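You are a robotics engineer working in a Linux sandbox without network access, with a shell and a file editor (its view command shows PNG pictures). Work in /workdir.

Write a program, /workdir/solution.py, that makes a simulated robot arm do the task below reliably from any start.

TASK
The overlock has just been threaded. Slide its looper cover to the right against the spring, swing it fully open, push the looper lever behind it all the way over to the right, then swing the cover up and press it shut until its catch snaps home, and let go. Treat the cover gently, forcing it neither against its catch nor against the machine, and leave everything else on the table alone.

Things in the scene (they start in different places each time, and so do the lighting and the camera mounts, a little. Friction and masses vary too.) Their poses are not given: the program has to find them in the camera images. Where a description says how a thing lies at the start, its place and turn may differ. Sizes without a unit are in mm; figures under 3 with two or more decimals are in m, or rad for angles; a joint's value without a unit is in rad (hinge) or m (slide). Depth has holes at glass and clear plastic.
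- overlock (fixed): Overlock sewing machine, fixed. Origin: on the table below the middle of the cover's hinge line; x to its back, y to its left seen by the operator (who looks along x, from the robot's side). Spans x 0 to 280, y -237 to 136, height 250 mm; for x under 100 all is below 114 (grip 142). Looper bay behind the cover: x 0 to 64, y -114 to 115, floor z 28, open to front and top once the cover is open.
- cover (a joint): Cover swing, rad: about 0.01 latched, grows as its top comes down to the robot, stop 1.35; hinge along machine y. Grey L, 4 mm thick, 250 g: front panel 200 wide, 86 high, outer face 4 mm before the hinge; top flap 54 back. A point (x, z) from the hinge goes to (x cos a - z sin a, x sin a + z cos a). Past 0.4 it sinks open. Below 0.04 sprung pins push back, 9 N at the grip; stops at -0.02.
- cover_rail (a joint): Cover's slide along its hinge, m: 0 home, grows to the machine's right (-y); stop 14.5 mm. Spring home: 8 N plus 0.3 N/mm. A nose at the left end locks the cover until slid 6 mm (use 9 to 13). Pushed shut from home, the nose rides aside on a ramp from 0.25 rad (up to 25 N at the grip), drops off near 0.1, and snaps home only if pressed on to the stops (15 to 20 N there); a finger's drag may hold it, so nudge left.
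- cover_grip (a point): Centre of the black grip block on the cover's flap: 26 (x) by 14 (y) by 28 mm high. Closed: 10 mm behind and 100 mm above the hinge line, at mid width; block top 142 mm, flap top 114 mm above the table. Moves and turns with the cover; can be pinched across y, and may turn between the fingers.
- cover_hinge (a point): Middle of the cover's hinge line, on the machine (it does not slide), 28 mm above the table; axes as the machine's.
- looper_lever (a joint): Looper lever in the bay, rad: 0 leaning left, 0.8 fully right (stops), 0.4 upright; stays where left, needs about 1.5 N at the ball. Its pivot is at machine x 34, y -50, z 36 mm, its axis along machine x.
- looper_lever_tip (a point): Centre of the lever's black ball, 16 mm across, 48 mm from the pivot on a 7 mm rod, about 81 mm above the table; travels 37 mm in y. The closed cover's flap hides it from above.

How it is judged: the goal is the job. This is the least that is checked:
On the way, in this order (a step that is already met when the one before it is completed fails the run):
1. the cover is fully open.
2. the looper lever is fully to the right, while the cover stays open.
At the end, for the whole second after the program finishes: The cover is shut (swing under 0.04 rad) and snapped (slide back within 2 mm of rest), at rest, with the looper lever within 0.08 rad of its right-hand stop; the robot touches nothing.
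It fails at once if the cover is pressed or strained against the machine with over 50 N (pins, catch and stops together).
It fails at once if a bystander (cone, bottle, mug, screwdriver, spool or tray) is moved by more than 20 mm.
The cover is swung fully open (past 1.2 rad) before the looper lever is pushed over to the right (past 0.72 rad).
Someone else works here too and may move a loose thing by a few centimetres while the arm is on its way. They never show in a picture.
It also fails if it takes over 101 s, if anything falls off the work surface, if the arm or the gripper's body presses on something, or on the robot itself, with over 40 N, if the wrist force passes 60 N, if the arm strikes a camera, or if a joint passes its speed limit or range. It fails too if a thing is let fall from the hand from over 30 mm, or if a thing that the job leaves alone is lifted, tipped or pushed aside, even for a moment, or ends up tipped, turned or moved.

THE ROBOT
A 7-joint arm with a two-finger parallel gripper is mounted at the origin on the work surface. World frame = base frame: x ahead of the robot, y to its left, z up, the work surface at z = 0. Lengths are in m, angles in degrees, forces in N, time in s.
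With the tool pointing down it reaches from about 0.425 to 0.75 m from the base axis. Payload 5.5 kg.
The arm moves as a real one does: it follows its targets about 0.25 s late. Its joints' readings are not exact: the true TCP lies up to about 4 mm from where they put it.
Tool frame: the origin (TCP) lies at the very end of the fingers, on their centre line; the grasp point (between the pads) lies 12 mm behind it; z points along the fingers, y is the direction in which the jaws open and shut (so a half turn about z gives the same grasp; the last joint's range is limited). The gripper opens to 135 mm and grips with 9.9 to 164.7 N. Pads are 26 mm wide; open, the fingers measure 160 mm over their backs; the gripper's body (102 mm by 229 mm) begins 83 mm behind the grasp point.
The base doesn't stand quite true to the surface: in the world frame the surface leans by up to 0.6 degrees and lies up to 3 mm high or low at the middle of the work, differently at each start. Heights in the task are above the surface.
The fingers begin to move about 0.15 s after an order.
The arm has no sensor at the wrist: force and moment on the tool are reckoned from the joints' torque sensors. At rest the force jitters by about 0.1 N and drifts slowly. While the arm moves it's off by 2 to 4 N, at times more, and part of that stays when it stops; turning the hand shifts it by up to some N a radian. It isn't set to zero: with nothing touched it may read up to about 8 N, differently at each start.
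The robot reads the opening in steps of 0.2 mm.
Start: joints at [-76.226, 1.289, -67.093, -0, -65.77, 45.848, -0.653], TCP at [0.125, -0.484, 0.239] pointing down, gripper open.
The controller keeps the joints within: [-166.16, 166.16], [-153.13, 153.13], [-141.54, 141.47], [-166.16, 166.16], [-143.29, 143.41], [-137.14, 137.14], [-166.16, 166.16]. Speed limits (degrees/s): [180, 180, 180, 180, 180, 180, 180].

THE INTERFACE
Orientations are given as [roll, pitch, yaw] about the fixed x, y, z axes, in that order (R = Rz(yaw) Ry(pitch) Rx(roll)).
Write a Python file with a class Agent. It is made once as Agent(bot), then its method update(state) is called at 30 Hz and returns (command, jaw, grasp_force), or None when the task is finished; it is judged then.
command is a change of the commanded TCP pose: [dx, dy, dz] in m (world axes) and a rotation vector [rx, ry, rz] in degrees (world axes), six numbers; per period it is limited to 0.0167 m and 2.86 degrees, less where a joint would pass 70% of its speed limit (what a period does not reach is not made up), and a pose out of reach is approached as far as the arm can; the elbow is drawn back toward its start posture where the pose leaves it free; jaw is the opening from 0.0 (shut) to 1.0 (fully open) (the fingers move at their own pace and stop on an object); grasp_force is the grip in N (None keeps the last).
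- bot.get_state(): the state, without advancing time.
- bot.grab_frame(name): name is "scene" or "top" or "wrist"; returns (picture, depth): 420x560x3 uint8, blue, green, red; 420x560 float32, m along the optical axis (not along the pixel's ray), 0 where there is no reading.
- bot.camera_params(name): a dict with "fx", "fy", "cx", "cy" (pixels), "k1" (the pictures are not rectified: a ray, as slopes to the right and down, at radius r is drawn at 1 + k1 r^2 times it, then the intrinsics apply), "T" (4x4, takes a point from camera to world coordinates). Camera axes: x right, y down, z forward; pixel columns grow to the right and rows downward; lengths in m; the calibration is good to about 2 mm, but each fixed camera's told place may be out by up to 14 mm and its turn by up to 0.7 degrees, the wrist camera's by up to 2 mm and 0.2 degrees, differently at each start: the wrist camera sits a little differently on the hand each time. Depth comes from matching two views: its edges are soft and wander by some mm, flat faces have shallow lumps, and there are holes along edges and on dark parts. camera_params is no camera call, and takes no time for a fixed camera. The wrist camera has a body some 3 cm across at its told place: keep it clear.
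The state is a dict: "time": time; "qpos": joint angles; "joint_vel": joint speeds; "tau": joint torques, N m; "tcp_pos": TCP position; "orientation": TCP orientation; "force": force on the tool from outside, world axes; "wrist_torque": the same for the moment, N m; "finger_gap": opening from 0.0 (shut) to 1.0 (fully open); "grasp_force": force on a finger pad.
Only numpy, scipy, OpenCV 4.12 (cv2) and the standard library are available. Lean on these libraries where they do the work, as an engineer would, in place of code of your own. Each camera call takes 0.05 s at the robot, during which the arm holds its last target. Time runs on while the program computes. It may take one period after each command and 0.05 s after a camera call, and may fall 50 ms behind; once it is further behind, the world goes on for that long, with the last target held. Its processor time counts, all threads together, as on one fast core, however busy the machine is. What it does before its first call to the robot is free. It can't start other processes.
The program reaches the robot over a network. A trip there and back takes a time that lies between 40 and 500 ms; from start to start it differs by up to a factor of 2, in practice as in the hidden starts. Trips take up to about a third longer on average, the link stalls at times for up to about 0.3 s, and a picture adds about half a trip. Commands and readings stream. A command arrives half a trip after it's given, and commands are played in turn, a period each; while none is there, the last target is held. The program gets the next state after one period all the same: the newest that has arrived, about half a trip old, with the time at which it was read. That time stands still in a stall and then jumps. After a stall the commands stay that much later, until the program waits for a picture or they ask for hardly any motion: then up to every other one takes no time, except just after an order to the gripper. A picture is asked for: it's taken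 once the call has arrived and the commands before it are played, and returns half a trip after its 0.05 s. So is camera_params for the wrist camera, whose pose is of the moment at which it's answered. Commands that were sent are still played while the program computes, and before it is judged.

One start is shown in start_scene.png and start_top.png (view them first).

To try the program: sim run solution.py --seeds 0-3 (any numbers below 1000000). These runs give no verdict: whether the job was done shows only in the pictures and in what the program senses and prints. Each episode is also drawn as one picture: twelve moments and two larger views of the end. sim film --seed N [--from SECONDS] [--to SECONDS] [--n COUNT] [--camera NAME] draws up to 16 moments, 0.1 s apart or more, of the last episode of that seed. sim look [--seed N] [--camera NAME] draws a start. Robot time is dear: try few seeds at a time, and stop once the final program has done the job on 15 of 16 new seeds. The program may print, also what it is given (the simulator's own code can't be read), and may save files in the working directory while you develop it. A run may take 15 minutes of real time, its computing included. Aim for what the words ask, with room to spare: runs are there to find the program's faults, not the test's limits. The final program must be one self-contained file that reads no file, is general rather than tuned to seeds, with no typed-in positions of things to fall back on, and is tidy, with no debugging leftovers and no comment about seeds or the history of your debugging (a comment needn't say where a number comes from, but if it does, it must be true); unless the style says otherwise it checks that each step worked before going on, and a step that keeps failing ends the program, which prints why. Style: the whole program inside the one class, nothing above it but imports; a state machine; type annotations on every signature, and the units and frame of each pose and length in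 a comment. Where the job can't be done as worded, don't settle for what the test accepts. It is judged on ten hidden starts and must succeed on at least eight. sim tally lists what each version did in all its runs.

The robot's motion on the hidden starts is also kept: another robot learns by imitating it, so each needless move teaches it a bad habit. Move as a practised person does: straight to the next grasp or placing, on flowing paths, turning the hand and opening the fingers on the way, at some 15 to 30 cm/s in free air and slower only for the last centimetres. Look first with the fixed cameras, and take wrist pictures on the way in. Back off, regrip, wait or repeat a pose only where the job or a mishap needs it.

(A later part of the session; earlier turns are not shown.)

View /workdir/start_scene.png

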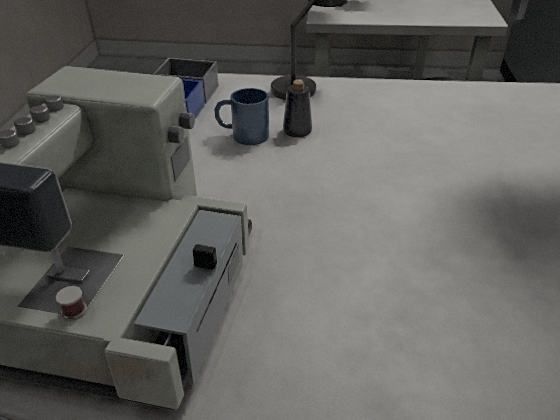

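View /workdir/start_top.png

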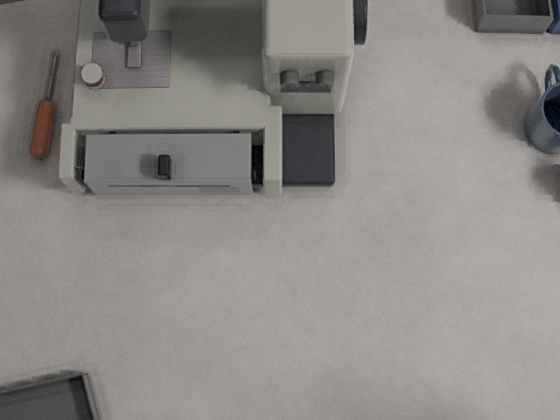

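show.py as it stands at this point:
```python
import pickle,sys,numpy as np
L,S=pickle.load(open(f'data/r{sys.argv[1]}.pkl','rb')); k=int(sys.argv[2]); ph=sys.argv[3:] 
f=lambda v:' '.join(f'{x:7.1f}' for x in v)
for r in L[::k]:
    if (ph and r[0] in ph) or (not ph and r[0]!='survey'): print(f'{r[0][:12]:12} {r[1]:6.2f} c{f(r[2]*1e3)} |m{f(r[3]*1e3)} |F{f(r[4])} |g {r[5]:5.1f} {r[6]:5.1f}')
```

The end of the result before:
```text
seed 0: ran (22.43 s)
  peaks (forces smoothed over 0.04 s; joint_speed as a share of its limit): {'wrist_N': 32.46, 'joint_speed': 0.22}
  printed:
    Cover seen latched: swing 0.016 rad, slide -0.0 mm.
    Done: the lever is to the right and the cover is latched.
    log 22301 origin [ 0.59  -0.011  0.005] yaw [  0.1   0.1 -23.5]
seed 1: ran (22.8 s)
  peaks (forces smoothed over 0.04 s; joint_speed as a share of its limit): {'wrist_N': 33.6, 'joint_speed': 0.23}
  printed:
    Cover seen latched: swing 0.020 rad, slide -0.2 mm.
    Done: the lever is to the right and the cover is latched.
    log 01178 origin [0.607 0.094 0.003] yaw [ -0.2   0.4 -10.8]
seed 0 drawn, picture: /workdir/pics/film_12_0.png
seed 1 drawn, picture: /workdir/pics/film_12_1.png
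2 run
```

```bash
cd /workdir; python3 show.py 01178 3; python3 show.py 22301 3 slide swing_open latch
```

```text
locate         3.80 c   10.0     0.0   195.0 |m    0.1   -39.3   203.4 |F    1.3     8.1    -0.7 |g  75.0   0.0
locate         3.89 c   10.0     0.0   195.0 |m    3.8   -24.2   200.6 |F    1.3     7.5     1.2 |g  75.0   0.0
locate         4.00 c   10.0     0.0   195.0 |m    6.9   -12.2   198.2 |F    1.2     7.6    -1.0 |g  75.0   0.0
locate         4.10 c   10.0     0.0   195.0 |m    8.4    -6.0   196.8 |F    1.5     7.5    -1.2 |g  75.0   0.0
locate         4.19 c   10.0     0.0   195.0 |m    9.2    -3.1   196.2 |F    1.5     6.2    -0.2 |g  75.0   0.0
locate         4.28 c   10.0     0.0   195.0 |m    9.6    -1.7   195.9 |F    1.1     6.6     0.0 |g  75.0   0.0
pinch_shut_c   4.72 c   -2.9    16.8   182.6 |m   -3.5    17.6   184.0 |F   -0.4    -0.5    -0.6 |g  75.0   0.0
pinch_shut_c   4.83 c   -0.3    12.7   178.0 |m   -3.5    17.6   184.0 |F   -0.2    -0.3    -0.1 |g  75.0   0.0
pinch_shut_c   4.92 c    3.6     6.5   167.8 |m   -3.4    17.6   184.0 |F   -0.3    -0.5    -0.1 |g  75.0   0.0
pinch_shut_c   5.03 c    6.7     1.7   153.2 |m   -3.3    17.7   183.6 |F    0.1    -0.5     0.6 |g  66.8   0.0
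pinch_shut_c   5.13 c    7.8    -0.1   143.0 |m   -2.4    16.7   182.6 |F    1.6     1.6     2.4 |g  48.3   0.0
pinch_shut_c   5.22 c    8.2    -0.6   136.9 |m   -0.3    12.6   176.8 |F    0.5     1.3     1.3 |g  36.3   0.0
pinch_shut_c   5.32 c    8.4    -0.9   131.0 |m    3.1     8.3   166.5 |F    1.0     1.1     1.2 |g  34.4   0.0
pinch_shut_c   5.43 c    8.4    -1.0   126.5 |m    5.5     3.9   153.8 |F    0.0    -0.9    -0.0 |g  34.1   0.0
pinch_shut_c   5.53 c    8.4    -1.0   126.1 |m    6.8     1.2   146.0 |F    0.9     0.6     0.6 |g  33.9   0.0
pinch_shut_c   5.63 c    8.4    -1.0   126.1 |m    7.8    -0.3   138.3 |F    0.3    -0.4     0.7 |g  33.9   0.0
pinch_shut_c   5.73 c    8.4    -1.0   126.1 |m    8.1    -0.9   132.8 |F    0.4     0.6     1.2 |g  33.9   0.0
pinch_shut_c   5.83 c    8.4    -1.0   126.1 |m    8.3    -1.1   129.6 |F    0.0     0.4    -0.5 |g  33.9   0.0
pinch_shut_c   5.93 c    8.4    -1.0   126.1 |m    8.4    -1.2   128.1 |F   -0.9     1.0    -0.1 |g  33.9   0.0
pinch_shut_c   6.03 c    8.4    -1.0   126.1 |m    8.5    -1.3   127.4 |F   -1.0     0.2     0.1 |g  33.9   0.0
pinch_shut_c   6.13 c    8.4    -1.0   126.1 |m    8.5    -1.3   127.1 |F   -0.9     0.6    -0.2 |g  28.5   0.0
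slide          6.22 c    8.4    -1.3   126.1 |m    8.6    -1.1   126.9 |F   -1.5     6.5     1.8 |g  13.9  17.0
slide          6.33 c    8.4    -5.8   126.1 |m    8.7    -1.1   126.9 |F   -3.7     7.2     1.6 |g  13.9  16.0
slide          6.42 c    8.4   -11.2   126.1 |m    8.7    -1.1   126.9 |F   -3.7     7.1     1.5 |g  13.9  16.0
slide          6.53 c    8.4   -12.5   126.1 |m    8.7    -1.1   126.9 |F   -3.7     7.1     1.7 |g  13.9  16.0
slide          6.62 c    8.4   -12.5   126.1 |m    9.0    -2.1   126.6 |F   -7.8    13.0    24.6 |g  13.9  16.1
slide          6.73 c    8.4   -12.5   126.1 |m   10.1    -5.0   125.7 |F   -6.3    13.4    29.6 |g  14.0  16.1
slide          6.83 c    8.4   -12.5   126.1 |m   10.6    -7.1   125.1 |F   -6.9    15.0    29.3 |g  14.0  16.1
swing_open     6.93 c    7.1   -12.5   126.2 |m   10.7    -8.5   125.1 |F   -6.7    15.3    28.9 |g  14.0  16.1
swing_open     7.03 c    0.1   -12.5   126.5 |m   10.8    -9.1   125.1 |F   -6.6    15.2    29.5 |g  14.0  16.1
swing_open     7.12 c  -12.1   -12.5   125.8 |m   10.8    -9.3   125.1 |F   -7.1    14.7    29.3 |g  14.0  16.1
swing_open     7.22 c  -24.9   -12.5   123.5 |m   10.6    -9.5   125.1 |F   -5.8    14.6    27.9 |g  14.0  16.1
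swing_open     7.31 c  -37.3   -11.6   119.7 |m    9.0   -10.0   125.2 |F   -4.0    15.0    24.6 |g  14.0  16.1
swing_open     7.43 c  -48.9    -9.0   114.6 |m    2.9   -11.9   124.9 |F    3.7    11.9    20.0 |g  14.0  16.0
swing_open     7.53 c  -59.7    -5.6   108.2 |m   -7.0   -12.7   123.8 |F    1.9    12.2    21.5 |g  14.0  16.0
swing_open     7.63 c  -69.7    -2.6   100.5 |m  -19.1   -12.6   121.2 |F    1.1    11.0    22.4 |g  14.0  16.0
swing_open     7.73 c  -78.9    -1.0    91.5 |m  -31.7   -11.3   117.1 |F   -2.8    11.2    20.6 |g  14.0  16.0
swing_open     7.83 c  -87.0    -1.0    81.3 |m  -42.9    -9.5   111.9 |F   -5.6    10.6    17.9 |g  14.0  16.0
swing_open     7.93 c  -93.7    -1.0    70.6 |m  -55.4    -6.9   104.4 |F   -5.1     9.4    14.6 |g  14.0  16.0
swing_open     8.02 c  -97.2    -1.0    63.3 |m  -64.1    -5.3    97.6 |F   -5.4     9.7    11.4 |g  14.0  16.0
swing_open     8.12 c  -99.5    -1.0    57.8 |m  -74.3    -4.1    87.7 |F   -5.3     9.6     8.8 |g  14.0  16.0
swing_open     8.22 c -100.6    -1.0    55.0 |m  -82.2    -3.6    77.8 |F   -5.1    10.1     5.7 |g  14.0  16.0
swing_open     8.33 c -100.6    -1.0    55.0 |m  -88.3    -3.2    68.3 |F   -2.6     9.2     4.0 |g  14.0  16.0
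swing_open     8.43 c -100.6    -1.0    55.0 |m  -91.8    -3.1    61.8 |F   -2.8     8.7     1.8 |g  14.0  16.0
swing_open     8.53 c -100.6    -1.0    55.0 |m  -94.4    -3.1    56.4 |F   -0.2     9.1     0.7 |g  14.0  16.0
swing_open     8.62 c -100.6    -1.0    55.0 |m  -95.3    -3.0    54.1 |F    1.4     9.5     0.2 |g  14.0  16.0
swing_open     8.72 c -100.6    -1.0    55.0 |m  -96.0    -3.0    52.7 |F    2.9     9.2    -0.2 |g  14.0  16.0
reach_lever    8.83 c -100.6    -1.0    56.3 |m  -96.8    -3.5    51.6 |F   -1.4    -1.3    -0.3 |g  25.0   0.0
reach_lever    8.92 c -100.6    -0.9    63.1 |m  -97.3    -3.5    51.7 |F   -0.8     0.2    -0.0 |g  32.4   0.0
reach_lever    9.03 c -100.6    -0.8    75.7 |m  -97.9    -2.8    53.1 |F    0.1    -0.5    -1.2 |g  33.8   0.0
reach_lever    9.13 c -100.6    -0.8    94.2 |m  -98.5    -2.1    54.6 |F    0.4    -0.6    -0.2 |g  33.9   0.0
reach_lever    9.22 c  -99.3    -0.8   118.4 |m  -99.9    -2.0    56.1 |F    0.1     0.5    -1.7 |g  33.9   0.0
reach_lever    9.33 c  -83.1    -1.7   139.8 |m -102.0    -2.3    65.4 |F   -0.3     0.4    -2.1 |g  33.9   0.0
reach_lever    9.43 c  -57.1    -3.0   148.4 |m -101.1    -1.7    79.1 |F   -0.1    -0.6    -2.3 |g  33.9   0.0
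reach_lever    9.53 c  -29.6    -4.5   149.9 |m  -99.1    -0.9    98.4 |F   -1.7     0.6    -3.3 |g  33.2   0.0
reach_lever    9.63 c   -2.6    -5.9   144.9 |m  -90.3     1.1   123.7 |F   -2.0     0.3     0.8 |g  16.9   0.0
reach_lever    9.73 c   18.3    -7.0   130.2 |m  -75.9     0.4   139.0 |F   -2.0     0.4     0.7 |g   2.6   0.0
reach_lever    9.82 c   28.3    -7.5   112.9 |m  -55.7     0.1   147.3 |F   -0.1     0.4     0.1 |g   0.5   0.0
reach_lever    9.93 c   32.0    -7.7    99.1 |m  -31.5    -0.8   149.6 |F   -0.2    -0.0     0.9 |g   0.5   0.0
reach_lever   10.03 c   33.3    -7.8    90.6 |m   -8.9    -1.8   143.9 |F    0.5     0.4     1.3 |g   0.5   0.0
reach_lever   10.13 c   33.8    -7.8    84.7 |m    9.1    -2.9   131.2 |F    2.3     0.2     0.4 |g   0.5   0.0
reach_lever   10.22 c   34.0    -7.8    78.9 |m   17.2    -4.2   119.1 |F   -0.5     0.4    -1.2 |g   0.5   0.0
reach_lever   10.32 c   34.0    -7.8    76.0 |m   22.2    -5.9   107.0 |F   -1.2    -0.6     0.3 |g   0.5   0.0
reach_lever   10.43 c   34.0    -7.8    76.0 |m   30.5    -6.0    98.6 |F    0.9     1.3     0.6 |g   0.5   0.0
reach_lever   10.53 c   34.0    -7.8    76.0 |m   33.7    -6.5    91.1 |F   -1.0     1.1    -1.0 |g   0.5   0.0
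push_lever    10.63 c   34.0    -9.0    76.0 |m   34.0    -7.3    84.4 |F   -0.4     0.4    -0.5 |g   0.5   0.0
push_lever    10.73 c   34.0   -14.5    76.0 |m   34.1    -7.7    80.5 |F    0.7     0.2    -0.3 |g   0.5   0.0
push_lever    10.82 c   34.0   -20.3    76.0 |m   34.1    -7.9    78.8 |F    0.7     0.8    -0.1 |g   0.5   0.0
push_lever    10.93 c   34.0   -26.1    76.0 |m   34.2    -8.8    77.5 |F    0.2     0.8    -0.9 |g   0.5   0.0
push_lever    11.03 c   34.0   -31.9    76.0 |m   34.3   -11.9    75.5 |F    0.3     1.8    -0.5 |g   0.5   0.0
push_lever    11.12 c   34.0   -37.7    76.0 |m   34.7   -15.6    73.5 |F   -0.0     4.3     2.6 |g   0.5   1.8
push_lever    11.23 c   34.0   -43.5    76.0 |m   35.2   -20.8    73.1 |F   -0.5     2.6     1.8 |g   0.5   1.3
push_lever    11.33 c   34.0   -47.9    76.0 |m   35.1   -26.6    74.3 |F    1.0     3.1     2.2 |g   0.5   1.0
push_lever    11.43 c   34.0   -48.2    76.0 |m   34.9   -32.4    75.2 |F    1.1     1.8     0.0 |g   0.5   0.8
push_lever    11.53 c   34.0   -48.2    76.0 |m   34.7   -37.8    75.7 |F    2.1     2.0    -1.3 |g   0.5   0.7
push_lever    11.63 c   34.0   -48.2    76.0 |m   34.1   -43.1    75.9 |F    0.4     1.7    -2.3 |g   0.5   0.7
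push_lever    11.73 c   34.0   -48.2    76.0 |m   33.8   -45.9    76.1 |F    0.6     2.2    -3.1 |g   0.5   0.8
push_lever    11.83 c   34.0   -48.8    76.0 |m   33.8   -47.2    76.2 |F   -0.2     1.3    -2.2 |g   0.5   0.8
push_lever    11.93 c   34.0   -49.5    76.0 |m   33.8   -47.7    76.3 |F    0.1     1.5    -2.6 |g   0.5   0.8
push_lever    12.03 c   34.0   -50.0    76.0 |m   33.8   -48.0    76.4 |F    0.0     1.9    -2.6 |g   0.5   0.8
push_lever    12.13 c   34.0   -51.1    76.0 |m   33.9   -49.0    76.4 |F   -0.6     4.3    -2.9 |g   0.5   2.2
push_lever    12.23 c   34.0   -51.3    76.0 |m   34.0   -49.1    76.4 |F   -1.5     8.0    -3.0 |g   0.5   3.6
pinch_open_c  12.33 c   34.0   -49.2    77.9 |m   34.0   -49.2    76.4 |F   -1.7    10.9    -3.0 |g   0.5   5.3
pinch_open_c  12.43 c   34.0   -44.2    85.1 |m   34.0   -49.4    76.4 |F   -2.6    14.6    -3.0 |g   0.5   7.2
pinch_open_c  12.53 c   34.0   -40.0    98.9 |m   34.0   -49.4    76.4 |F   -2.4    16.2    -3.9 |g   0.5   7.8
pinch_open_c  12.62 c   34.0   -38.5   119.2 |m   34.0   -49.4    76.4 |F   -1.8    16.6    -3.7 |g   0.5   7.9
pinch_open_c  12.72 c   20.9   -34.9   140.0 |m   34.3   -49.2    77.5 |F   -2.4     9.2   -10.3 |g   0.5   4.3
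pinch_open_c  12.83 c   -4.4   -27.9   148.1 |m   35.3   -47.7    87.6 |F    1.9    -0.3    -2.0 |g   0.5   0.0
pinch_open_c  12.93 c  -30.9   -20.5   150.0 |m   34.5   -45.0   101.6 |F    0.6     0.4    -1.6 |g   4.8   0.0
pinch_open_c  13.03 c  -57.1   -13.2   146.4 |m   27.3   -40.2   120.9 |F    2.1    -0.2    -0.5 |g  24.0   0.0
pinch_open_c  13.13 c  -79.4    -7.1   131.9 |m   14.0   -33.7   138.7 |F    2.7     0.4     2.2 |g  32.7   0.0
pinch_open_c  13.23 c  -92.5    -3.4   110.1 |m   -9.8   -27.9   147.8 |F    0.1     0.4     0.3 |g  33.8   0.0
pinch_open_c  13.33 c  -98.0    -1.9    90.7 |m  -33.0   -20.8   149.6 |F    0.8    -0.0     0.7 |g  33.9   0.0
pinch_open_c  13.42 c -100.1    -1.3    76.4 |m  -51.9   -15.3   145.0 |F   -0.4     0.9     1.3 |g  33.9   0.0
pinch_open_c  13.53 c -100.8    -1.1    67.7 |m  -73.1    -9.4   129.6 |F   -0.6     0.0    -0.3 |g  33.9   0.0
pinch_open_c  13.63 c -101.1    -1.0    61.8 |m  -85.0    -6.4   112.9 |F   -0.0     0.3     0.1 |g  33.9   0.0
pinch_open_c  13.71 c -101.2    -1.0    55.9 |m  -90.8    -5.0   100.9 |F   -0.4     1.6    -0.5 |g  33.9   0.0
pinch_open_c  13.83 c -101.2    -1.0    53.0 |m  -97.6    -4.3    84.4 |F   -0.9     0.7    -0.6 |g  33.9   0.0
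pinch_open_c  13.93 c -101.2    -1.0    53.0 |m -100.5    -4.1    74.5 |F   -0.5     0.2    -1.5 |g  33.9   0.0
pinch_open_c  14.03 c -101.2    -1.0    53.0 |m -100.6    -3.2    66.3 |F   -0.5     0.4    -0.9 |g  33.9   0.0
pinch_open_c  14.12 c -101.2    -1.0    53.0 |m -100.6    -2.6    61.0 |F   -0.6     0.5    -0.4 |g  33.9   0.0
pinch_open_c  14.23 c -101.2    -1.0    53.0 |m -100.5    -2.3    57.9 |F    0.3     1.1    -0.3 |g  33.9   0.0
pinch_open_c  14.33 c -101.2    -1.0    53.0 |m -100.4    -2.1    56.5 |F   -0.8    -0.9     0.2 |g  33.9   0.0
pinch_open_c  14.43 c -101.2    -1.0    53.0 |m -100.4    -2.0    55.8 |F   -1.1    -0.7    -0.6 |g  33.9   0.0
pinch_open_c  14.53 c -101.2    -1.0    53.0 |m -100.3    -1.9    55.4 |F   -1.2    -0.6    -0.6 |g  33.9   0.0
pinch_open_c  14.62 c -101.2    -1.0    53.0 |m -100.3    -1.9    55.2 |F   -0.8    -0.2    -0.5 |g  24.4   0.0
swing_shut    14.72 c -100.8    -1.0    54.2 |m -100.3    -1.4    55.2 |F   -3.4     7.4     0.7 |g  13.9  16.0
swing_shut    14.83 c  -98.4    -1.0    60.5 |m -100.2    -1.1    55.2 |F   -3.7     7.9     0.6 |g  13.9  16.0
swing_shut    14.93 c  -93.3    -1.0    71.3 |m -100.2    -1.1    55.2 |F   -4.6     8.0     0.7 |g  13.9  16.0
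swing_shut    15.02 c  -86.5    -1.0    82.1 |m -100.2    -1.1    55.2 |F   -4.7     7.9     0.7 |g  13.9  16.0
swing_shut    15.12 c  -78.4    -1.1    92.1 |m -100.0    -0.9    55.6 |F  -12.5     7.6     0.6 |g  13.9  16.0
swing_shut    15.23 c  -69.3    -2.7   100.9 |m  -97.4     0.1    61.5 |F   -6.8     4.1    -4.3 |g  13.9  16.0
swing_shut    15.33 c  -59.4    -5.7   108.4 |m  -92.9     0.5    70.2 |F   -2.9    -3.0    -5.5 |g  13.9  16.0
swing_shut    15.43 c  -48.7    -9.0   114.7 |m  -86.5     0.3    80.1 |F   -3.5    -0.2    -3.4 |g  13.9  16.0
swing_shut    15.53 c  -37.3   -11.6   119.7 |m  -78.7    -0.2    89.5 |F   -6.4     5.0    -1.8 |g  13.9  16.0
swing_shut    15.63 c  -25.1   -12.5   123.5 |m  -69.4    -1.2    98.2 |F   -6.8     7.7     0.3 |g  13.9  16.0
swing_shut    15.73 c  -12.5   -12.5   125.7 |m  -59.6    -3.1   105.6 |F   -6.0     9.5     0.3 |g  13.9  16.0
swing_shut    15.83 c   -1.2   -12.5   126.5 |m  -50.4    -5.0   111.2 |F   -5.9     8.7    -0.4 |g  13.9  16.0
swing_shut    15.93 c    5.3   -12.5   126.3 |m  -40.3    -6.6   116.0 |F   -5.6     9.0     1.8 |g  13.9  16.0
swing_shut    16.03 c   10.8   -12.5   125.9 |m  -29.0    -7.5   120.0 |F   -6.5     8.9     2.4 |g  13.9  16.0
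latch         16.12 c   12.1   -12.5   125.8 |m  -18.1    -7.8   122.6 |F   -3.7     9.7     2.7 |g  13.9  16.0
latch         16.23 c   12.1   -12.5   125.8 |m   -7.7    -7.9   124.1 |F   -3.3     9.7     2.3 |g  13.9  16.0
latch         16.33 c   12.1   -12.5   125.8 |m    0.9    -8.0   124.5 |F   -3.7     9.3     2.9 |g  13.9  28.0
latch         16.43 c   12.5   -12.5   125.8 |m    6.0    -8.2   124.5 |F   -3.7     9.8     2.6 |g  13.9  28.0
latch         16.52 c   15.0   -12.5   125.8 |m    8.9    -8.2   124.4 |F   -4.1    10.6     1.7 |g  13.9  28.0
latch         16.62 c   17.1   -12.5   125.8 |m   10.4    -8.2   124.3 |F   -4.4    10.5     1.8 |g  13.9  28.0
latch         16.73 c   18.1   -12.5   125.8 |m   11.2    -8.2   124.3 |F   -5.0     9.9     1.5 |g  13.9  28.0
latch         16.82 c   19.3   -12.5   125.8 |m   12.3    -8.2   124.2 |F   -5.0     9.6    -0.0 |g  13.9  28.0
latch         16.93 c   19.8   -12.5   125.8 |m   12.6    -8.2   124.1 |F  -10.0     9.5     4.3 |g  13.9  28.0
latch         17.03 c   20.6   -12.5   125.8 |m   13.3    -8.2   124.1 |F  -10.8     9.3     5.1 |g  13.9  28.0
latch         17.12 c   21.7   -12.5   125.8 |m   14.2    -8.3   123.9 |F  -11.9    10.0     4.5 |g  13.9  28.0
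latch         17.23 c   22.8   -12.5   125.8 |m   15.1    -8.3   123.8 |F  -12.2    10.9     4.0 |g  13.9  28.0
latch         17.33 c   23.8   -12.5   125.8 |m   15.9    -8.3   123.8 |F  -12.2     9.9     3.2 |g  13.9  28.0
latch         17.43 c   24.6   -12.5   125.8 |m   16.7    -8.3   123.7 |F  -12.3     9.8     3.2 |g  13.9  28.0
latch         17.52 c   25.6   -12.5   125.8 |m   17.5    -8.3   123.6 |F  -13.0     9.5     3.0 |g  13.9  28.0
latch         17.62 c   26.5   -12.5   125.8 |m   18.2    -8.3   123.5 |F  -13.8    10.3     2.6 |g  13.9  28.0
latch         17.73 c   27.4   -12.5   125.8 |m   19.0    -8.3   123.4 |F  -14.1    10.4     2.0 |g  13.9  28.0
latch         17.81 c   28.0   -12.5   125.8 |m   19.5    -8.3   123.3 |F  -16.1    11.1     4.0 |g  13.9  28.0
latch         17.93 c   28.4   -12.5   125.8 |m   19.7    -8.3   123.3 |F  -18.8    11.2     5.6 |g  13.9  28.0
latch         18.03 c   28.5   -11.4   125.8 |m   19.8    -8.3   123.2 |F  -21.1    11.1     6.6 |g  13.9  28.0
latch         18.12 c   28.5    -6.2   125.8 |m   19.9    -8.3   123.2 |F  -22.3    10.4     7.8 |g  13.9  28.0
latch         18.23 c   28.5    -1.1   125.8 |m   20.0    -8.4   123.2 |F  -23.5     9.5     8.8 |g  13.9  28.0
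latch         18.32 c   28.5     0.0   125.8 |m   20.1    -8.3   123.2 |F  -24.5     8.0     9.7 |g  13.9  28.0
latch         18.41 c   28.5     0.0   125.8 |m   20.2    -8.3   123.1 |F  -26.2     6.5    11.1 |g  13.9  28.0
latch         18.52 c   28.5     0.0   125.8 |m   20.1    -7.5   123.1 |F  -24.9    -9.0    13.4 |g  13.9  28.0
latch         18.62 c   28.5     0.0   125.8 |m   20.0    -6.5   123.1 |F  -26.0    -5.8    13.6 |g  13.9  28.0
latch         18.73 c   28.5     0.0   125.8 |m   19.8    -4.9   123.1 |F  -25.2   -10.9    13.8 |g  13.9  28.0
latch         18.82 c   28.5     0.5   125.8 |m   19.8    -4.2   123.1 |F  -25.0   -10.9    14.1 |g  13.9  28.0
latch         18.93 c   28.5     1.0   125.8 |m   19.7    -3.9   123.1 |F  -25.1   -11.8    14.5 |g  13.9  28.0
latch         19.02 c   28.5     1.3   125.8 |m   19.7    -3.7   123.1 |F  -25.2   -12.0    14.3 |g  13.9  28.0
latch         19.13 c   28.5     1.8   125.8 |m   19.7    -3.4   123.1 |F  -25.3   -12.3    14.4 |g  13.9  28.0
latch         19.23 c   28.5     2.3   125.8 |m   19.7    -3.0   123.1 |F  -25.1   -12.3    14.7 |g  13.9  28.0
latch         19.32 c   28.5     2.8   125.8 |m   19.7    -2.7   123.1 |F  -24.9   -12.1    14.4 |g  13.9  28.0
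latch         19.43 c   28.5     3.4   125.8 |m   19.7    -2.3   123.1 |F  -24.8   -12.1    14.2 |g  13.9  28.0
let_go        19.53 c   28.5     3.7   125.8 |m   19.7    -1.9   123.1 |F  -24.9   -12.7    14.0 |g  13.9  28.0
let_go        19.63 c   28.5     3.7   125.8 |m   19.7    -1.4   123.1 |F  -25.4   -12.3    14.4 |g  13.9  28.0
let_go        19.73 c   28.5     3.7   125.8 |m   19.7    -0.9   123.1 |F  -26.2   -12.7    14.3 |g  13.9  28.0
let_go        19.83 c   28.5     3.7   126.1 |m   21.7     0.2   123.3 |F   -6.4    -3.0    -1.4 |g  16.1   0.0
let_go        19.93 c   28.3     3.7   131.0 |m   25.8     2.0   124.4 |F   -0.2    -0.5    -0.2 |g  29.4   0.0
let_go        20.03 c   26.9     3.4   141.7 |m   26.6     2.6   125.0 |F   -0.7    -1.0    -0.5 |g  33.5   0.0
let_go        20.12 c   23.1     2.7   157.9 |m   27.6     3.2   126.0 |F   -0.7    -0.2    -1.0 |g  35.4   0.0
let_go        20.23 c   17.5     1.5   175.5 |m   30.2     4.3   129.3 |F   -1.6    -0.9    -2.2 |g  52.6   0.0
let_go        20.33 c   13.0     0.6   187.4 |m   32.0     5.1   135.2 |F   -0.2     0.3    -2.2 |g  70.4   0.0
let_go        20.43 c   10.5     0.1   193.8 |m   28.3     4.2   142.6 |F    0.7    -0.3    -3.3 |g  74.4   0.0
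let_go        20.52 c   10.0    -0.0   195.0 |m   23.4     3.0   155.3 |F   -0.2    -0.0     0.0 |g  75.0   0.0
let_go        20.62 c   10.0    -0.0   195.0 |m   18.9     2.1   171.8 |F   -0.1    -1.5     0.3 |g  75.0   0.0
let_go        20.73 c   10.0    -0.0   195.0 |m   15.2     1.3   183.1 |F   -0.9    -0.8     0.3 |g  75.0   0.0
let_go        20.83 c   10.0    -0.0   195.0 |m   12.6     0.7   189.9 |F   -0.5    -0.6    -0.8 |g  75.0   0.0
let_go        20.93 c   10.0    -0.0   195.0 |m   11.3     0.4   192.6 |F   -0.6    -0.2    -0.5 |g  75.0   0.0
let_go        21.03 c   10.0    -0.0   195.0 |m   10.5     0.2   194.1 |F   -0.1    -0.5    -0.7 |g  75.0   0.0
slide          6.00 c    8.4    -1.3   126.1 |m    8.5    -1.2   126.9 |F   -2.4     9.2     1.4 |g  14.0  17.2
slide          6.09 c    8.4    -5.8   126.1 |m    8.6    -1.2   126.9 |F   -3.6     9.5     1.4 |g  14.0  16.0
slide          6.18 c    8.4   -11.2   126.1 |m    8.6    -1.2   126.9 |F   -3.6     9.6     1.3 |g  14.0  16.0
slide          6.28 c    8.4   -12.5   126.1 |m    8.6    -1.2   126.9 |F   -3.5     9.5     1.2 |g  14.0  16.0
slide          6.39 c    8.4   -12.5   126.1 |m    8.6    -2.5   126.9 |F   -6.7    12.4     1.8 |g  14.0  16.0
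slide          6.48 c    8.4   -12.5   126.1 |m    8.2    -5.4   126.9 |F   -7.3    13.2     1.8 |g  14.0  16.0
swing_open     6.59 c    7.9   -12.5   126.2 |m    8.2    -8.4   126.9 |F   -7.5    14.1     1.5 |g  14.0  16.0
swing_open     6.69 c    3.1   -12.5   126.4 |m    8.2    -9.9   126.9 |F   -7.6    15.3     1.0 |g  14.0  16.0
swing_open     6.79 c   -7.8   -12.5   126.2 |m    8.2   -10.6   126.9 |F   -8.3    15.0     1.0 |g  14.0  16.0
swing_open     6.88 c  -20.7   -12.5   124.4 |m    8.1   -10.9   126.9 |F   -7.3    15.5     0.5 |g  14.0  16.0
swing_open     6.98 c  -33.2   -12.2   121.2 |m    6.9   -11.4   127.0 |F   -4.9    14.8    -0.7 |g  14.0  16.0
swing_open     7.09 c  -45.1   -10.0   116.4 |m    3.5   -12.7   127.2 |F    3.4    12.4    -2.0 |g  14.0  16.0
swing_open     7.19 c  -56.2    -6.8   110.4 |m   -4.3   -13.7   127.1 |F    3.7    13.0     2.1 |g  14.0  16.0
swing_open     7.28 c  -66.5    -3.5   103.2 |m  -13.8   -13.7   126.1 |F    3.2    11.2     8.1 |g  14.0  16.0
swing_open     7.38 c  -75.9    -1.3    94.6 |m  -25.3   -12.8   123.6 |F    1.4    11.1    12.5 |g  14.0  16.0
swing_open     7.49 c  -84.5    -1.0    84.8 |m  -38.3   -10.8   119.1 |F   -3.1    11.6    16.5 |g  14.0  16.0
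swing_open     7.58 c  -91.7    -1.0    74.1 |m  -49.0    -8.6   113.7 |F   -4.0    10.4    15.3 |g  14.0  16.0
swing_open     7.68 c  -96.4    -1.0    65.2 |m  -60.2    -6.4   106.4 |F   -6.5     9.7    14.9 |g  14.0  16.0
swing_open     7.80 c  -98.8    -1.0    59.7 |m  -72.0    -4.8    96.2 |F   -7.8     8.8    12.6 |g  14.0  16.0
swing_open     7.89 c -100.4    -1.0    55.4 |m  -80.0    -4.2    87.2 |F   -8.1     9.4    10.0 |g  14.0  16.0
swing_open     7.98 c -100.6    -1.0    55.0 |m  -86.4    -3.9    78.3 |F   -7.8     9.1     8.5 |g  14.0  16.0
swing_open     8.09 c -100.6    -1.0    55.0 |m  -91.7    -3.7    69.6 |F   -6.5     9.8     6.0 |g  14.0  16.0
swing_open     8.19 c -100.6    -1.0    55.0 |m  -94.8    -3.7    63.4 |F   -3.7     8.8     3.6 |g  14.0  16.0
swing_open     8.29 c -100.6    -1.0    55.0 |m  -96.5    -3.7    59.7 |F   -2.2     8.9     3.3 |g  14.0  16.0
swing_open     8.39 c -100.6    -1.0    55.0 |m  -97.3    -3.7    57.9 |F   -0.9     9.2     2.1 |g  14.0  16.0
swing_open     8.50 c -100.6    -1.0    55.0 |m  -97.7    -3.7    57.0 |F    1.1     9.9     1.5 |g  14.0  16.0
latch         15.88 c   12.1   -12.5   125.8 |m  -16.4    -6.2   122.1 |F   -4.0    10.6     6.4 |g  14.0  16.0
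latch         15.99 c   12.1   -12.5   125.8 |m   -5.6    -6.4   123.3 |F   -3.3     9.8     4.8 |g  14.0  16.0
latch         16.09 c   12.1   -12.5   125.8 |m    1.6    -6.6   123.6 |F   -3.9    11.0     5.0 |g  13.9  28.0
latch         16.18 c   12.5   -12.5   125.8 |m    6.1    -6.7   123.5 |F   -1.8    10.1     4.0 |g  13.9  28.0
latch         16.29 c   15.0   -12.5   125.8 |m    8.9    -6.7   123.4 |F   -3.2    10.2     3.9 |g  13.9  28.0
latch         16.39 c   16.9   -12.5   125.8 |m   10.1    -6.7   123.3 |F   -3.6     9.7     3.3 |g  13.9  28.0
latch         16.48 c   17.7   -12.5   125.8 |m   10.8    -6.8   123.3 |F   -2.9    10.7     2.4 |g  13.9  28.0
latch         16.59 c   19.1   -12.5   125.8 |m   12.1    -6.8   123.2 |F   -5.3    11.2     3.2 |g  13.9  28.0
latch         16.69 c   19.4   -12.5   125.8 |m   12.2    -6.9   123.1 |F   -9.4    13.0     5.1 |g  13.9  28.0
latch         16.80 c   20.3   -12.5   125.8 |m   12.9    -6.9   123.0 |F   -9.9    13.0     4.4 |g  13.9  28.0
latch         16.90 c   21.5   -12.5   125.8 |m   14.0    -6.9   122.9 |F   -9.1    12.5     5.1 |g  13.9  28.0
latch         16.99 c   22.4   -12.5   125.8 |m   14.8    -7.0   122.8 |F   -9.6    12.1     4.6 |g  13.9  28.0
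latch         17.08 c   23.3   -12.5   125.8 |m   15.5    -7.0   122.8 |F  -10.9    13.2     5.8 |g  13.9  28.0
latch         17.18 c   24.3   -12.5   125.8 |m   16.3    -7.0   122.7 |F  -11.6    13.3     4.2 |g  13.9  28.0
latch         17.29 c   25.3   -12.5   125.8 |m   17.2    -7.0   122.6 |F  -11.6    13.2     3.7 |g  13.9  28.0
latch         17.38 c   26.1   -12.5   125.8 |m   17.9    -7.0   122.5 |F  -11.8    12.9     3.5 |g  13.9  28.0
latch         17.49 c   27.1   -12.5   125.8 |m   18.7    -7.0   122.4 |F  -12.6    11.9     2.5 |g  13.9  28.0
latch         17.57 c   27.6   -12.5   125.8 |m   19.1    -7.1   122.3 |F  -15.1    13.1     3.2 |g  13.9  28.0
latch         17.69 c   28.0   -12.5   125.8 |m   19.3    -7.1   122.3 |F  -18.5    14.7     4.6 |g  13.9  28.0
latch         17.79 c   28.1   -12.2   125.8 |m   19.4    -7.1   122.2 |F  -21.2    16.1     6.5 |g  13.9  28.0
latch         17.89 c   28.1    -8.1   125.8 |m   19.5    -7.2   122.2 |F  -22.8    17.0     7.2 |g  13.9  28.0
latch         17.99 c   28.1    -2.6   125.8 |m   19.6    -7.2   122.2 |F  -23.8    17.2     8.8 |g  13.9  28.0
latch         18.09 c   28.1    -0.0   125.8 |m   19.6    -7.2   122.2 |F  -24.5    16.3     9.8 |g  13.9  28.0
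latch         18.19 c   28.1    -0.0   125.8 |m   19.7    -7.2   122.1 |F  -26.7    13.9    11.1 |g  13.9  28.0
latch         18.28 c   28.1    -0.0   125.8 |m   19.7    -6.9   122.1 |F  -22.5    -4.5    13.4 |g  13.9  28.1
latch         18.39 c   28.1    -0.0   125.8 |m   19.5    -6.0   122.1 |F  -23.7    -8.0    17.0 |g  13.9  28.0
latch         18.49 c   28.1    -0.0   125.8 |m   19.3    -4.6   122.1 |F  -23.7    -8.9    17.4 |g  13.9  28.0
latch         18.59 c   28.1     0.9   125.8 |m   19.3    -3.8   122.1 |F  -23.9    -9.5    17.5 |g  13.9  28.0
latch         18.68 c   28.1     1.4   125.8 |m   19.3    -3.4   122.1 |F  -24.8    -9.4    17.0 |g  13.9  28.0
latch         18.77 c   28.1     1.7   125.8 |m   19.3    -3.2   122.1 |F  -24.7    -9.7    16.5 |g  13.9  28.0
latch         18.89 c   28.1     2.4   125.8 |m   19.3    -2.8   122.1 |F  -23.6   -10.3    16.8 |g  13.9  28.0
latch         18.98 c   28.1     2.9   125.8 |m   19.3    -2.4   122.1 |F  -23.6   -10.6    16.6 |g  13.9  28.0
```

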